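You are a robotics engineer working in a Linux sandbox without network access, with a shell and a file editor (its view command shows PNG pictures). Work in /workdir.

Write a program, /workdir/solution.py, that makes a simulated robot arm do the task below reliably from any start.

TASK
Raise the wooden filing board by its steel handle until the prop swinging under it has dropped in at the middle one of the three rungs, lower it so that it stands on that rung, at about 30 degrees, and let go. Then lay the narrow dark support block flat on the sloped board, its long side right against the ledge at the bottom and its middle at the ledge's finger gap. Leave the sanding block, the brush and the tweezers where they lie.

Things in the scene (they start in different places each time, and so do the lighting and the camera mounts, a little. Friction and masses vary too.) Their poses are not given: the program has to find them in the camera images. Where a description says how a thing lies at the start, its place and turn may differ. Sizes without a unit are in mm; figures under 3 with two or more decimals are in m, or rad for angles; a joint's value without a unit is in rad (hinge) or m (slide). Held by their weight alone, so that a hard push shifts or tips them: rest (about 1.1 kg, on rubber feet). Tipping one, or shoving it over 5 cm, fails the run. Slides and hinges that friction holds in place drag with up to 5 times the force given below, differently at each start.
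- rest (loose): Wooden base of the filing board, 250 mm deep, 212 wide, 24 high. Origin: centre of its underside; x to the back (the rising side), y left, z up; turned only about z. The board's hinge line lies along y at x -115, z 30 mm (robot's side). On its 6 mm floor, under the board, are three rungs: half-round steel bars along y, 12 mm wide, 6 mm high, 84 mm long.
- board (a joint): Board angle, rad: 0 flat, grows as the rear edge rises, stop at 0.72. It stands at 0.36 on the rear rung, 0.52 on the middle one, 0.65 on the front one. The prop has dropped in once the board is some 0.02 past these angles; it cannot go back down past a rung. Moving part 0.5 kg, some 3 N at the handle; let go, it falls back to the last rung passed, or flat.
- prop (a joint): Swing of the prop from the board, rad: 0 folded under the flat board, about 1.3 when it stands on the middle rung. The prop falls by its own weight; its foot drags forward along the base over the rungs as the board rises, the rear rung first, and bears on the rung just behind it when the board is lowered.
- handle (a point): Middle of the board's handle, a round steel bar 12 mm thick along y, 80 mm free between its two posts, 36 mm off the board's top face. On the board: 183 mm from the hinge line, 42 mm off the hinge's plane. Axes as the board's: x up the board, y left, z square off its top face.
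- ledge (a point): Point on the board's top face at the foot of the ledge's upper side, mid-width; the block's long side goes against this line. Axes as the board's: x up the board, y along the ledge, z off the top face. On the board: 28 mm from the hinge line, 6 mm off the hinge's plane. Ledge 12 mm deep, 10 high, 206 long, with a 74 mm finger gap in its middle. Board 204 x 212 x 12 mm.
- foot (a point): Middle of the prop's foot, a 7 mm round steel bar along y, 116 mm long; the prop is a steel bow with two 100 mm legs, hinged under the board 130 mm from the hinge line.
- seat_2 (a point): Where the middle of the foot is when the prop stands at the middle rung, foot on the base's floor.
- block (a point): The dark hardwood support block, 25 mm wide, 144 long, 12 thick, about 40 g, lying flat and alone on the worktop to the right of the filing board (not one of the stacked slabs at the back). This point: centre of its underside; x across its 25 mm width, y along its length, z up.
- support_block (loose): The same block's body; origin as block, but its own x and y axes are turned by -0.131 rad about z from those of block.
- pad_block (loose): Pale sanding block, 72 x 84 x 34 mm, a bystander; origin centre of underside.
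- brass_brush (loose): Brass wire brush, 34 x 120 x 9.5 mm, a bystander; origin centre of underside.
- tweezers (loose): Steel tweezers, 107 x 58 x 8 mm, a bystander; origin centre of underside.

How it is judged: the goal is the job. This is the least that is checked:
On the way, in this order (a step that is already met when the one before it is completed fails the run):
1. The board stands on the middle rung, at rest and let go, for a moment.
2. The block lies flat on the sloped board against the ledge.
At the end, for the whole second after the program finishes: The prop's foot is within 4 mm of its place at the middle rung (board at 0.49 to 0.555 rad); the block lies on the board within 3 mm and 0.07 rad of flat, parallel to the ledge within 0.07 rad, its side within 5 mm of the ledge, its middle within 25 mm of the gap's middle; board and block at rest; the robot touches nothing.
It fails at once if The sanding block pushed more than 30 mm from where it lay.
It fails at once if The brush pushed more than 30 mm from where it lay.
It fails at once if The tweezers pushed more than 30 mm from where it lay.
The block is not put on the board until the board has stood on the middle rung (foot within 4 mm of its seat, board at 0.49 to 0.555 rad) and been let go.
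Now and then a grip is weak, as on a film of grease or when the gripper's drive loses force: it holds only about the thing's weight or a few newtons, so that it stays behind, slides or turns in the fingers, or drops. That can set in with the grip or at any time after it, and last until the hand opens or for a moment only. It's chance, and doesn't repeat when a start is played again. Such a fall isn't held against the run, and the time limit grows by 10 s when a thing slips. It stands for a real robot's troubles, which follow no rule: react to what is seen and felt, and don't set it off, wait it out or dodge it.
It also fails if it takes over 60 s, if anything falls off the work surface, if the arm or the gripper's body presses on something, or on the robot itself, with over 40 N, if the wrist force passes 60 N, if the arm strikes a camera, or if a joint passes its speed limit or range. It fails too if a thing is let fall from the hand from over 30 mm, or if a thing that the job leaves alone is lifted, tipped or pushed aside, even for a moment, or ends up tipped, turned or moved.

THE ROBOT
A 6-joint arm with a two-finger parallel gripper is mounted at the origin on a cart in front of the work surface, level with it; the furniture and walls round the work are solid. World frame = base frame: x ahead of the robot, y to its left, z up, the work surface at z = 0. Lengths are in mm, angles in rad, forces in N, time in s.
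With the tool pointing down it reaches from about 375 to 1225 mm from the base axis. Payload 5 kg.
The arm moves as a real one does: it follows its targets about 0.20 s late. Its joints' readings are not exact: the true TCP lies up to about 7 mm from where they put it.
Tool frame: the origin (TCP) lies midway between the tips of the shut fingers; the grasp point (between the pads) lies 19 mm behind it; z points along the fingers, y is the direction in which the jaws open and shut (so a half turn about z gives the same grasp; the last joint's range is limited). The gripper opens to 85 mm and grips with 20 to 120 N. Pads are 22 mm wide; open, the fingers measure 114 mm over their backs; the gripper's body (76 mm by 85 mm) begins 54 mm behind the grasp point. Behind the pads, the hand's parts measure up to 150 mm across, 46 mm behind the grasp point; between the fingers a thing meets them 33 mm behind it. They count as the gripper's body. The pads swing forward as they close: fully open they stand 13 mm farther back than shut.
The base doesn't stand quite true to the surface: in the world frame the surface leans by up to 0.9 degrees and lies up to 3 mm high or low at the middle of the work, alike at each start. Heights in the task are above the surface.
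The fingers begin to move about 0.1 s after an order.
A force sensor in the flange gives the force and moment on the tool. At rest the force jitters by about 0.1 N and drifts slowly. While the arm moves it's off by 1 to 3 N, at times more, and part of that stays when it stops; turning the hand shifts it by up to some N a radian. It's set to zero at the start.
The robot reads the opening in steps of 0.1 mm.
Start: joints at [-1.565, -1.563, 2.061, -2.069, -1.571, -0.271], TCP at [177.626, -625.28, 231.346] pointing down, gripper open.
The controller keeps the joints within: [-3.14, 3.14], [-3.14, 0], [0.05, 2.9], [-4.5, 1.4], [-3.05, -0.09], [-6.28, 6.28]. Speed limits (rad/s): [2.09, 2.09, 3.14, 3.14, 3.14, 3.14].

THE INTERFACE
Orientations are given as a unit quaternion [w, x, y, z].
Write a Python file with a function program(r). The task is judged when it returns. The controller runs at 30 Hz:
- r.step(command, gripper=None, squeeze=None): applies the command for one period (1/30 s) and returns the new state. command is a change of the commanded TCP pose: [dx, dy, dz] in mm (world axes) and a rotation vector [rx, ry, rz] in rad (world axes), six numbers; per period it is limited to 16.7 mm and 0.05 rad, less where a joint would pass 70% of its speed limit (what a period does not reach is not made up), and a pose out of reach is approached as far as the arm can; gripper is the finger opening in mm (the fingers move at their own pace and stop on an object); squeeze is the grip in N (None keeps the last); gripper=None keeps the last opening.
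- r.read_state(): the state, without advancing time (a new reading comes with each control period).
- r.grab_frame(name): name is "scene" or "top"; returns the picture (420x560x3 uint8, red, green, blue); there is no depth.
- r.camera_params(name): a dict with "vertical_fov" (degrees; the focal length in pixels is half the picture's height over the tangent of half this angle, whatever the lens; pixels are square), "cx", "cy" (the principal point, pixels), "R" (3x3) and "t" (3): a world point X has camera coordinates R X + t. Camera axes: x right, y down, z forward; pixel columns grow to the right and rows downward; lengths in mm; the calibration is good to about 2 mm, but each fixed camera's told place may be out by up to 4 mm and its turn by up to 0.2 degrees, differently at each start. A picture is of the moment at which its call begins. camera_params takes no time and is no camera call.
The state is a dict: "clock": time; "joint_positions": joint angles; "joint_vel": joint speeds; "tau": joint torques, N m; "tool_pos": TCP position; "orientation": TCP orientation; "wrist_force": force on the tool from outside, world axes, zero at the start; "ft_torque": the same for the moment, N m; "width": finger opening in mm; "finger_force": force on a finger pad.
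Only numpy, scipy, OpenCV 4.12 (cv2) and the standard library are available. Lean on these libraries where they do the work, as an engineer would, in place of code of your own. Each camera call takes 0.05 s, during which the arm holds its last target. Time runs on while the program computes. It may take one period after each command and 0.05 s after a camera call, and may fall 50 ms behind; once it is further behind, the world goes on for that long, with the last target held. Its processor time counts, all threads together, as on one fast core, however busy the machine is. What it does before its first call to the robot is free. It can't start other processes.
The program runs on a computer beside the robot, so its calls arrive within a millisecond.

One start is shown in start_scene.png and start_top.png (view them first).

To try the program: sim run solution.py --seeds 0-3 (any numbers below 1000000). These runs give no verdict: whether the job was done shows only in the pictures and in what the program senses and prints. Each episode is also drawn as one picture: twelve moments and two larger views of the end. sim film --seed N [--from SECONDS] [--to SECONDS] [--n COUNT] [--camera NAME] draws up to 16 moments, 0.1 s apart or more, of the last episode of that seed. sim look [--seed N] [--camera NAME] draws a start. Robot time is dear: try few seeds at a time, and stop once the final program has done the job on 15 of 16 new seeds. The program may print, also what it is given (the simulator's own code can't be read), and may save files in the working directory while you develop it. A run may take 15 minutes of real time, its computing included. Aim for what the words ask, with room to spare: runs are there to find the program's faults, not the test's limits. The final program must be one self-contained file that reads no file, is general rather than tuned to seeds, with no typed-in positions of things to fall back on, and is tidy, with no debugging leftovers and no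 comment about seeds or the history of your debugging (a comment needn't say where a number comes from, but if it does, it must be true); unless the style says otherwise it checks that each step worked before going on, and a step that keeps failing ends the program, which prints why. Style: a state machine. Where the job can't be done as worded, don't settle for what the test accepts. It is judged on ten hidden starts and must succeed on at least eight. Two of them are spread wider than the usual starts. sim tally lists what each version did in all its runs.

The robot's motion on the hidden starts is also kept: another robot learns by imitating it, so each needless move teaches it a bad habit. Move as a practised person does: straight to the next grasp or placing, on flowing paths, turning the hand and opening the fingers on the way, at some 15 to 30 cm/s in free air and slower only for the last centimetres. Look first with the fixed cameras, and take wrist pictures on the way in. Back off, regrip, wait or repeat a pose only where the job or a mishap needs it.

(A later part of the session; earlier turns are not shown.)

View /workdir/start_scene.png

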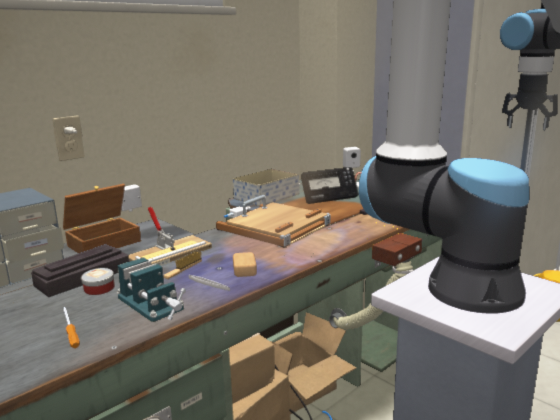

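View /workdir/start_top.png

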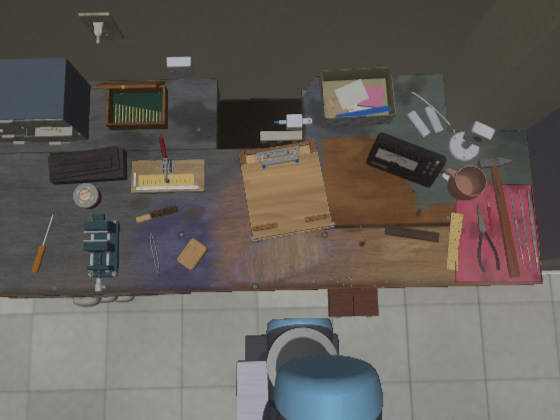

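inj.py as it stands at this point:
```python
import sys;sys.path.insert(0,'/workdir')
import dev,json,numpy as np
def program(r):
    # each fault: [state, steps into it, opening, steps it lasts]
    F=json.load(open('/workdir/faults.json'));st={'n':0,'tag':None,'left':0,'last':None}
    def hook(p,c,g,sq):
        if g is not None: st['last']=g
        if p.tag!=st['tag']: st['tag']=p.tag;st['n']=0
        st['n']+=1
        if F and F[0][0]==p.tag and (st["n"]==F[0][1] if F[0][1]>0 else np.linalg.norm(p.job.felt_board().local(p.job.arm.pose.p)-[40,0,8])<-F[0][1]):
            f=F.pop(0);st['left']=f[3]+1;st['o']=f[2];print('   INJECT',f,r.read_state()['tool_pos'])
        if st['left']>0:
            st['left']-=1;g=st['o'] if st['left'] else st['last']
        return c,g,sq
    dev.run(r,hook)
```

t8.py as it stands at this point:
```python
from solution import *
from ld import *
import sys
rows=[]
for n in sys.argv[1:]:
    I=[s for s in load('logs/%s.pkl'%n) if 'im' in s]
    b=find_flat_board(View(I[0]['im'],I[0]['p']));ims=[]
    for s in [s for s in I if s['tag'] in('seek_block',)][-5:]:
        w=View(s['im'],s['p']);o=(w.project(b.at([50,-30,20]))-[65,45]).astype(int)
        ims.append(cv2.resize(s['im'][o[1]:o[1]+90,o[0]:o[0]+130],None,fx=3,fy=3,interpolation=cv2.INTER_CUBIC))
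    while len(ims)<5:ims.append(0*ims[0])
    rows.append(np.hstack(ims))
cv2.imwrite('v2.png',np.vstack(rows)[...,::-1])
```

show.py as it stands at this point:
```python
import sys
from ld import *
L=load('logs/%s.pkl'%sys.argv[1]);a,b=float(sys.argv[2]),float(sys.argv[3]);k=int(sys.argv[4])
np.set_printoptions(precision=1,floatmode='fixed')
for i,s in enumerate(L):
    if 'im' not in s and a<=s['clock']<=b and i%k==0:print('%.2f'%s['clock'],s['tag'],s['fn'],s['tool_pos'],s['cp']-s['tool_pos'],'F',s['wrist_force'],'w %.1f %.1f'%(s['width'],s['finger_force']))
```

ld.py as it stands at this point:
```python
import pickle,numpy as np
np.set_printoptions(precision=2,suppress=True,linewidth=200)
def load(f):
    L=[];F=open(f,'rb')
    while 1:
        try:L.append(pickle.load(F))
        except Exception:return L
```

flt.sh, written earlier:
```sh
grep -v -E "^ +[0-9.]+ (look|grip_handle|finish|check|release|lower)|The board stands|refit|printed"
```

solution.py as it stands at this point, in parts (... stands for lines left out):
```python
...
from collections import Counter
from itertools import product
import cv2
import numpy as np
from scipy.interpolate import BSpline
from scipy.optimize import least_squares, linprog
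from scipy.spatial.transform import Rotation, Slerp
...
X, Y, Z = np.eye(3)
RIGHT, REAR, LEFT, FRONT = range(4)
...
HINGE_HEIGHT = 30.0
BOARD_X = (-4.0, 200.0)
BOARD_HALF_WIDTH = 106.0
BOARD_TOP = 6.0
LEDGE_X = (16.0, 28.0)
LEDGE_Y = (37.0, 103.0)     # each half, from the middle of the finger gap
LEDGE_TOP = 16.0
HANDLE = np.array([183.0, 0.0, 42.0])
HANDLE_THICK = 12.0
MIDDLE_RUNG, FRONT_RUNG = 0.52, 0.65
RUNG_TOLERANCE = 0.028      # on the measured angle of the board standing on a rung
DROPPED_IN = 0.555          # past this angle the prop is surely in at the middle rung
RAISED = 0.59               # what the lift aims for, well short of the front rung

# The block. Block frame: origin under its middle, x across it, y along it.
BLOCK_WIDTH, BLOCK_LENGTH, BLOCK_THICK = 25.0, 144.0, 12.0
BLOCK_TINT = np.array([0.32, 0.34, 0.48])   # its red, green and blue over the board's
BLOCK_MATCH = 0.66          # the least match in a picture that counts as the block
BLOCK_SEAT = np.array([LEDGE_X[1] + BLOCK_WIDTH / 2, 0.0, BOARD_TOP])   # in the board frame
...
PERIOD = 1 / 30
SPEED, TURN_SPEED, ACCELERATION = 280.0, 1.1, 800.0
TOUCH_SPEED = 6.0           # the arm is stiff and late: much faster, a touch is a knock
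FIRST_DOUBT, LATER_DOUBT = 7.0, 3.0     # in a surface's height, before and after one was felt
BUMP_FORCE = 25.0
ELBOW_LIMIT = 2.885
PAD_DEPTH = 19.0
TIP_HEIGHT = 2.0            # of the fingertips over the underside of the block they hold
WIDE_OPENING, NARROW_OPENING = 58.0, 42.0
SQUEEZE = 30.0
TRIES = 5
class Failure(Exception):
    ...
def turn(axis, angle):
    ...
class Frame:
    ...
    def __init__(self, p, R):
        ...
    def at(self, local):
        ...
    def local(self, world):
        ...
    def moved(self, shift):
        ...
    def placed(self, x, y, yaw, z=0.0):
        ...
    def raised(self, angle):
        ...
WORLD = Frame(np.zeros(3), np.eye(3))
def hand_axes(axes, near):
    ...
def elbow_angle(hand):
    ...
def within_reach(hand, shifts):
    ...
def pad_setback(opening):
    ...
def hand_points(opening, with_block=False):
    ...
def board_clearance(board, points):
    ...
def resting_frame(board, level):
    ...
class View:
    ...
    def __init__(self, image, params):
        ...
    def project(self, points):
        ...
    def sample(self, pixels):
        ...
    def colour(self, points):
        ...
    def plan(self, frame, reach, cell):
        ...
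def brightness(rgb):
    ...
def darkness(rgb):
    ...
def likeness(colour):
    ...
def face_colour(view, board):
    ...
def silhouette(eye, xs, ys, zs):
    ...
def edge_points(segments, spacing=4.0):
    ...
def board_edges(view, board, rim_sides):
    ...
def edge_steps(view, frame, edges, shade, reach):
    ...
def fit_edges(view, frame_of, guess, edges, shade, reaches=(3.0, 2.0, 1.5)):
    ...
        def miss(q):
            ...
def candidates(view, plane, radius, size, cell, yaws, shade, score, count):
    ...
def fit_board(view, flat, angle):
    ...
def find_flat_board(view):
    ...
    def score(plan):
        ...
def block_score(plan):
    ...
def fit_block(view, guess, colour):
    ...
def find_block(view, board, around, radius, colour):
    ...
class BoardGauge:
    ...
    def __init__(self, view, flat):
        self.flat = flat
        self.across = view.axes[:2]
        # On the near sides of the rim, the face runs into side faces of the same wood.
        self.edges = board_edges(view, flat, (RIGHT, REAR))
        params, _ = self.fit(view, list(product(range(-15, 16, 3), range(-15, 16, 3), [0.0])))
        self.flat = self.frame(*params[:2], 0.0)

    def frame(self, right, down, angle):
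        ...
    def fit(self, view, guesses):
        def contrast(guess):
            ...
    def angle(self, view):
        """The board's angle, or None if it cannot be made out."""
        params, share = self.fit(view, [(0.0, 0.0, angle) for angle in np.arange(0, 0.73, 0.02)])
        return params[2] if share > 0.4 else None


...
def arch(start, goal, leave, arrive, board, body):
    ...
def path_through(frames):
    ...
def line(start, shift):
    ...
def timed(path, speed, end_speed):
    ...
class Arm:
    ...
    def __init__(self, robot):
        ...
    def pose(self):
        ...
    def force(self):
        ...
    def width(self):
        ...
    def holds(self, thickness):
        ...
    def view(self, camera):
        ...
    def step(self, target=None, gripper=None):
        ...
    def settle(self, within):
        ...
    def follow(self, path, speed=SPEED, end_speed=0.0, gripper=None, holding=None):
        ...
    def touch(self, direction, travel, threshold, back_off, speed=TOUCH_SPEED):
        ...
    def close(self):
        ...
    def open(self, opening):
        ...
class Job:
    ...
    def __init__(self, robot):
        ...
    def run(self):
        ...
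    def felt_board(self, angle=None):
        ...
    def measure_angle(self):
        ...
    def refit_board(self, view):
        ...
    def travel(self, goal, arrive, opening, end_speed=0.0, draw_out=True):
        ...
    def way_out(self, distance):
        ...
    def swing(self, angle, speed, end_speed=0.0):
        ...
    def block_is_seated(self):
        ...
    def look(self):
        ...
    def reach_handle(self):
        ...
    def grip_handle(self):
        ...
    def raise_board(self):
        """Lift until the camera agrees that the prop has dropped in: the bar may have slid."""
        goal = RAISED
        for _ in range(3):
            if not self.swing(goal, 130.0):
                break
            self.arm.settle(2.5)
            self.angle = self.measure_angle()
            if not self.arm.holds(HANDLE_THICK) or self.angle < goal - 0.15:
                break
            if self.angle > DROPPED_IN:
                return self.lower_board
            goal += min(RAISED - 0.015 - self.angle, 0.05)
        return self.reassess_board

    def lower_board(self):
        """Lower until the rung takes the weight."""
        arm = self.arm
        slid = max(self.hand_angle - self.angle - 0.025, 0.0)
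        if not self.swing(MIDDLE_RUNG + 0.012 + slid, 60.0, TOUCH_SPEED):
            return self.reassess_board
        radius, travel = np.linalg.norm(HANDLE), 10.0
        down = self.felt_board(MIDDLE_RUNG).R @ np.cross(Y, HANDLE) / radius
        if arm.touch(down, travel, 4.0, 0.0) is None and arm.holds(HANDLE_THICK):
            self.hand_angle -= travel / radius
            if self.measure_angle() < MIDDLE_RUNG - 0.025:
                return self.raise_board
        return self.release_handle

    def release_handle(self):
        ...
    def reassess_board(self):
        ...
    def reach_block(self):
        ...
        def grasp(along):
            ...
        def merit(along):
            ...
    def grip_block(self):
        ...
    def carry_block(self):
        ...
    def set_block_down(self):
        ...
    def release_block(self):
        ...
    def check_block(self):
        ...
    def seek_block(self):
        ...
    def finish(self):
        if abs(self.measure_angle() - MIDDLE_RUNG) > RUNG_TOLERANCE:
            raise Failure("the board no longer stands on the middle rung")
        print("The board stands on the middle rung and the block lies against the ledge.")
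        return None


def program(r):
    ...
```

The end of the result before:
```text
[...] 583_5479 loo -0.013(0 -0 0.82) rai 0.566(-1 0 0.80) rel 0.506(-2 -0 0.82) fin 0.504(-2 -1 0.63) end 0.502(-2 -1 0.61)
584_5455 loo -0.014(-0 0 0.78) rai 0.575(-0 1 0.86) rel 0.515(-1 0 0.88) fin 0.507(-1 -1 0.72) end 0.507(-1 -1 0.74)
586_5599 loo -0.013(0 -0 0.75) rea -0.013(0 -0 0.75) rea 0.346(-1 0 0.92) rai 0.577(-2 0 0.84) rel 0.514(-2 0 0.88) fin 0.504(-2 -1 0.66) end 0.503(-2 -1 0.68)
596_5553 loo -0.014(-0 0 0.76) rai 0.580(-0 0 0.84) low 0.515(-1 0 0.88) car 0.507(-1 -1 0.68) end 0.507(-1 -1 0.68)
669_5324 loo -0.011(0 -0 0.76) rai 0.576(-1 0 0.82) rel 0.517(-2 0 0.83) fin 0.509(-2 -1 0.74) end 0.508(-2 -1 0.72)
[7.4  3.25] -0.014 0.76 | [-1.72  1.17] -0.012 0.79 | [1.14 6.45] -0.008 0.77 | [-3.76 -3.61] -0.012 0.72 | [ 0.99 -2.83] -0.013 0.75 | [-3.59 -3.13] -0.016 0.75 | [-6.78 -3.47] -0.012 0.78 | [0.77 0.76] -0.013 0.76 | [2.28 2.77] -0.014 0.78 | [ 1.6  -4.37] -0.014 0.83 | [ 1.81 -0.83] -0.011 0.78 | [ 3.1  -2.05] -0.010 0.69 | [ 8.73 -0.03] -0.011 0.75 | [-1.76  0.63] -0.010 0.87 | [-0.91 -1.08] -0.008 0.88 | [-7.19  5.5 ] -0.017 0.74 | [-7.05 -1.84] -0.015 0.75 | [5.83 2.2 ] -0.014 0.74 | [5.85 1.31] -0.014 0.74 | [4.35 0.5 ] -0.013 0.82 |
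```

```bash
cd /workdir; python3 - <<'E'
s=open('solution.py').read()
def R(a,b):
    global s
    assert s.count(a)==1,a
    s=s.replace(a,b)
R("        self.flat = self.frame(*params[:2], 0.0)\n","        self.flat = self.frame(*params[:2], 0.0)\n        self.zero = params[2]\n")
R("return params[2] if share","return params[2] - self.zero if share")
R("self.angle - 0.025, 0.0)","self.angle - 0.012, 0.0)")
R("DROPPED_IN = 0.555 ","DROPPED_IN = 0.56  ")
R("goal += min(RAISED - 0.015 - self.angle, 0.05)","goal += min(RAISED - 0.01 - self.angle, 0.05)")
R("RUNG_TOLERANCE = 0.028","RUNG_TOLERANCE = 0.022")
R("""        if abs(self.measure_angle() - MIDDLE_RUNG) > RUNG_TOLERANCE:
            raise""","""        if abs(self.measure_angle() - MIDDLE_RUNG) > 2 * RUNG_TOLERANCE:
            raise""")
open('solution.py','w').write(s)
E
echo '[["carry_block",-85,27,3]]' > faults.json; sim run inj.py --seeds 11| sh flt.sh; echo '[["carry_block",-150,27,3]]' > faults.json; sim run inj.py --seeds 12,13| sh flt.sh;  echo '[["raise_board",40,14,8],["carry_block",-185,27,3]]' > faults.json; sim run inj.py --seeds 14,15| sh flt.sh
```

```text
seed 11: ran (21.62 s, 0.21 s of it while the program computed)
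  peaks (forces smoothed over 0.04 s; joint_speed as a share of its limit): {'wrist_N': 25.75, 'joint_speed': 0.43}
    log 424_5573
    0.16 reach_handle
    4.62 raise_board
         measure_angle 0.572536605972176
         touch after 3.7 at [578.292  93.564 140.241] bias [0. 0. 0.]
         measure_angle 0.5128278113415344
    7.62 reach_block
    9.56 grip_block
         touch after 9.4 at [ 430.921 -224.85    -7.021] bias [0. 0. 0.]
    11.91 carry_block
       INJECT ['carry_block', -85, 27, 3] [458.675  47.975 100.33 ]
    13.88 seek_block
         seat err [ -0.223 -15.187  -0.   ] skew 0.000
         measure_angle 0.510304161533436
    DONE 19.6 bias [ 0.     0.    -2.439]
seed 11 drawn, picture: /workdir/pics/film_39_11.png
1 run
seed 12: ran (19.97 s, 0.13 s of it while the program computed)
  peaks (forces smoothed over 0.04 s; joint_speed as a share of its limit): {'wrist_N': 22.8, 'joint_speed': 0.5}
    log 281_5455
    0.17 reach_handle
    4.67 raise_board
         measure_angle 0.5823544326457524
         touch after 2.5 at [578.606  97.613 140.176] bias [-3.839  0.506  0.   ]
         measure_angle 0.5210158780724035
    7.51 reach_block
    9.38 grip_block
         touch after 9.6 at [ 462.878 -204.67    -7.224] bias [-3.839  0.506  0.   ]
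    11.76 carry_block
       INJECT ['carry_block', -150, 27, 3] [464.857 -20.239 104.475]
    13.39 seek_block
    FAIL the block was lost and cannot be seen lying flat anywhere
seed 13: stopped at 19.40 s: the force at the wrist passed 60 N (19.4 s, 0.14 s of it while the program computed)
  peaks (forces smoothed over 0.04 s; joint_speed as a share of its limit): {'wrist_N': 60.27, 'joint_speed': 0.65}
    log 669_5324
    0.17 reach_handle
    4.60 raise_board
         measure_angle 0.587616984938335
         touch after 2.5 at [599.608  70.578 140.191] bias [-10.031   0.947   0.   ]
         measure_angle 0.529169703907556
    7.47 reach_block
    9.30 grip_block
         touch after 9.4 at [ 456.853 -214.605   -7.031] bias [-10.031   0.947   0.   ]
    11.65 carry_block
       INJECT ['carry_block', -150, 27, 3] [473.163 -57.538  78.636]
    13.15 seek_block
         seat err [  0.072 -82.148   0.   ] skew 0.004
    14.44 reach_block
    15.28 grip_block
         touch after None at None bias [-10.031   0.947  -2.449]
    16.93 carry_block
    18.56 set_block_down
         touch after 4.8 at [490.245  66.224  56.441] bias [-10.031   0.947  -2.449]
seed 12 drawn, picture: /workdir/pics/film_41_12.png
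seed 13 drawn, picture: /workdir/pics/film_41_13.png
2 run
seed 14: ran (24.98 s, 0.18 s of it while the program computed)
  peaks (forces smoothed over 0.04 s; joint_speed as a share of its limit): {'wrist_N': 27.45, 'joint_speed': 0.54}
    log 510_5563
    0.17 reach_handle
    4.63 raise_board
       INJECT ['raise_board', 40, 14, 8] [568.401  93.164 139.825]
         measure_angle 0.5213549786446541
         measure_angle 0.5561708395436056
         measure_angle 0.5791927497499122
         touch after 2.0 at [560.791  91.823 151.798] bias [-3.111 -0.469  0.   ]
         measure_angle 0.521956175680112
    8.17 reach_block
    10.23 grip_block
         touch after 10.5 at [ 513.956 -148.865   -8.053] bias [-3.111 -0.469  0.   ]
    12.75 carry_block
       INJECT ['carry_block', -185, 27, 3] [498.675 -91.438 110.811]
    14.15 seek_block
         seat err [ -62.269 -188.392  -28.105] skew -0.486
    15.98 reach_block
    17.12 grip_block
         touch after 2.2 at [ 442.736 -116.26    -7.266] bias [-3.111 -0.469 -3.471]
    18.27 carry_block
    20.12 set_block_down
         touch after 4.5 at [458.762  76.513  55.683] bias [-3.111 -0.469 -3.471]
         touch after 5.1 at [454.132  75.84   53.584] bias [-3.111 -0.469 -3.471]
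         seat err [-0.32   2.046 -0.   ] skew -0.002
         measure_angle 0.5199207419958567
    DONE 22.9 bias [-3.111 -0.469 -3.471]
seed 15: ran (20.92 s, 0.2 s of it while the program computed)
  peaks (forces smoothed over 0.04 s; joint_speed as a share of its limit): {'wrist_N': 18.42, 'joint_speed': 0.53}
    log 597_5433
    0.17 reach_handle
    4.70 raise_board
       INJECT ['raise_board', 40, 14, 8] [572.573  95.486 139.69 ]
         measure_angle 0.525894065866743
         measure_angle 0.5614016591788581
         touch after 0.9 at [564.983  96.779 151.758] bias [-4.522  0.835  0.   ]
         measure_angle 0.5245432230442356
    7.68 reach_block
    9.72 grip_block
         touch after 10.0 at [ 482.626 -186.672   -7.633] bias [-4.522  0.835  0.   ]
    12.17 carry_block
       INJECT ['carry_block', -185, 27, 3] [473.28  -64.221  87.226]
    13.67 seek_block
    FAIL the block was lost and cannot be seen lying flat anywhere
seed 14 drawn, picture: /workdir/pics/film_43_14.png
seed 15 drawn, picture: /workdir/pics/film_43_15.png
2 run
```

```bash
cd /workdir; python3 t8.py 281_5455 597_5433 669_5324; python3 show.py 669_5324 15 19.5 3; python3 - <<'E'
from ld import *
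import cv2
ims=[]
for n in('281_5455','597_5433'):
    s=[s for s in load('logs/%s.pkl'%n) if 'im' in s][-1]
    ims.append(cv2.resize(s['im'][160:280,200:400],None,fx=4,fy=4,interpolation=cv2.INTER_CUBIC))
cv2.imwrite('v.png',np.hstack(ims)[...,::-1])
E
```

View /workdir/v2.png

View /workdir/v.png

View /workdir/pics/film_41_13.png

```text
15.07 reach_block follow [455.7 -27.4  96.8] [ 11.3 -12.0 -27.7] F [-1.5 -0.5  0.2] w 42.0 0.0
15.18 reach_block follow [461.7 -35.0  82.8] [ 11.5  -5.3 -24.6] F [-1.5  1.0 -1.0] w 42.0 0.0
15.28 reach_block follow [468.0 -38.5  69.4] [  7.5  -2.0 -15.3] F [ 0.8  1.0 -1.5] w 42.0 0.0
15.38 grip_block touch [472.3 -39.9  60.5] [ 3.5 -0.7 -6.9] F [ 0.1  1.5 -0.7] w 42.0 0.0
15.47 grip_block touch [474.4 -40.3  56.0] [ 1.7 -0.3 -3.0] F [ 0.3  1.4 -1.0] w 42.0 0.0
15.57 grip_block touch [475.4 -40.4  54.2] [ 1.0 -0.1 -1.6] F [-1.1  0.8 -1.4] w 42.0 0.0
15.68 grip_block touch [475.9 -40.5  53.2] [ 0.7 -0.1 -1.2] F [-0.8  1.1 -1.0] w 42.0 0.0
15.78 grip_block touch [476.3 -40.6  52.6] [ 0.6 -0.1 -1.1] F [-0.0  1.2 -1.2] w 42.0 0.0
15.88 grip_block touch [476.7 -40.6  52.0] [ 0.6 -0.1 -1.0] F [-0.1  1.9 -1.1] w 42.0 0.0
15.97 grip_block touch [477.0 -40.6  51.5] [ 0.6 -0.1 -1.0] F [-0.5  1.9 -1.0] w 42.0 0.0
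16.07 grip_block touch [477.3 -40.7  50.9] [ 0.6 -0.1 -1.0] F [-0.3  1.0 -1.3] w 42.0 0.0
16.18 grip_block touch [477.6 -40.7  50.4] [ 0.6 -0.1 -1.0] F [-0.0  0.5 -1.3] w 42.0 0.0
16.27 grip_block touch [477.9 -40.7  49.9] [ 0.6 -0.1 -1.0] F [-0.3  0.8 -1.6] w 42.0 0.0
16.38 grip_block touch [478.2 -40.8  49.4] [ 0.6 -0.1 -1.0] F [-0.3  1.3 -0.9] w 42.0 0.0
16.48 grip_block touch [478.5 -40.8  48.9] [ 0.6 -0.1 -1.0] F [-0.2  1.4 -0.9] w 42.0 0.0
16.57 grip_block grip_block [478.7 -40.8  48.4] [-3.6  0.4  6.4] F [ 0.6  1.0 -1.8] w 42.0 0.0
16.69 grip_block close [476.9 -40.6  51.5] [-1.8  0.2  3.3] F [ 0.7  1.4 -0.3] w 42.0 0.0
16.79 grip_block close [475.8 -40.5  53.6] [-0.7  0.1  1.2] F [ 0.5  1.6 -1.2] w 33.7 0.0
16.89 grip_block close [475.4 -40.5  54.4] [-0.2  0.0  0.4] F [ 0.2  1.7 -1.7] w 24.0 32.5
16.99 carry_block follow [475.2 -40.5  54.6] [-2.4  0.2  4.2] F [ 0.7  1.5 -1.7] w 24.0 32.5
17.09 carry_block follow [474.1 -40.4  56.3] [-4.8  0.5  8.7] F [ 0.5  1.8 -2.7] w 24.0 32.5
17.19 carry_block follow [471.6 -40.2  60.8] [-10.3   1.2  18.3] F [-0.8  1.9 -2.4] w 24.0 32.5
17.29 carry_block follow [466.6 -39.8  69.7] [-17.3   2.3  30.6] F [ 0.7  1.5 -1.9] w 24.0 32.5
17.39 carry_block follow [458.4 -39.1  85.1] [-22.5   3.9  39.2] F [ 1.0  1.0 -3.0] w 24.0 32.5
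17.49 carry_block follow [447.9 -38.0 104.8] [-23.7   5.7  40.9] F [ 0.1  0.5 -1.7] w 24.0 32.5
17.59 carry_block follow [436.7 -36.0 125.8] [-20.0   7.6  34.4] F [-0.0  0.9 -1.7] w 24.0 32.5
17.69 carry_block follow [426.9 -32.8 143.9] [-12.6   9.9  22.7] F [-0.8  1.8 -0.7] w 24.0 32.5
17.79 carry_block follow [420.6 -28.0 156.1] [-2.0 13.2  6.9] F [-1.2 -0.5 -1.0] w 24.0 32.5
17.89 carry_block follow [419.5 -21.5 160.2] [ 8.1 18.1 -7.6] F [-1.5  0.6  0.5] w 24.0 32.5
17.99 carry_block follow [424.1 -12.8 156.3] [ 16.5  25.5 -18.7] F [-1.6  0.6 -0.9] w 24.0 32.5
18.09 carry_block follow [433.4  -0.7 146.4] [ 21.2  30.9 -25.0] F [-0.3 -0.1  0.3] w 24.0 32.5
18.19 carry_block follow [445.7  14.4 132.8] [ 23.0  33.3 -27.7] F [ 1.3 -0.9 -1.7] w 24.0 32.5
18.29 carry_block follow [459.1  30.9 117.6] [ 21.4  30.8 -29.4] F [-0.7  2.2 -1.4] w 24.0 32.5
18.39 carry_block follow [472.0  46.8 101.4] [ 13.8  19.3 -29.2] F [ 0.3  4.0 -0.7] w 24.0 32.5
18.49 carry_block follow [481.3  57.7  84.7] [  6.3   8.9 -21.9] F [ 0.9  0.9 -2.5] w 24.0 32.5
18.59 set_block_down touch [486.0  63.1  71.0] [  1.9   3.5 -10.6] F [-0.3  1.6 -2.6] w 24.0 32.5
18.69 set_block_down touch [488.0  65.2  62.9] [ 0.2  1.3 -3.0] F [ 1.4  0.8 -3.1] w 24.0 32.5
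18.79 set_block_down touch [489.0  65.9  59.4] [-0.4  0.6 -0.0] F [-0.1  0.8 -1.3] w 24.0 32.5
18.89 set_block_down touch [489.5  66.2  57.9] [-0.6  0.3  1.0] F [-0.2  1.3 -0.4] w 24.0 32.5
18.99 set_block_down touch [489.9  66.2  57.1] [-0.7  0.2  1.3] F [-0.2  1.0 -1.6] w 24.0 32.5
19.09 set_block_down touch [490.2  66.2  56.4] [-0.8  0.2  1.4] F [-3.5  1.6  3.5] w 24.0 33.2
19.19 set_block_down touch [490.4  66.2  56.2] [-0.7  0.2  0.5] F [-19.5   1.8  23.4] w 24.0 36.1
19.29 set_block_down touch [491.0  66.1  55.9] [-2.1  0.4  0.3] F [-25.0   2.7  39.8] w 24.0 38.0
19.39 set_block_down touch [491.2  66.1  55.7] [-3.2  0.5  0.0] F [-31.9   4.2  53.8] w 24.0 39.8
```

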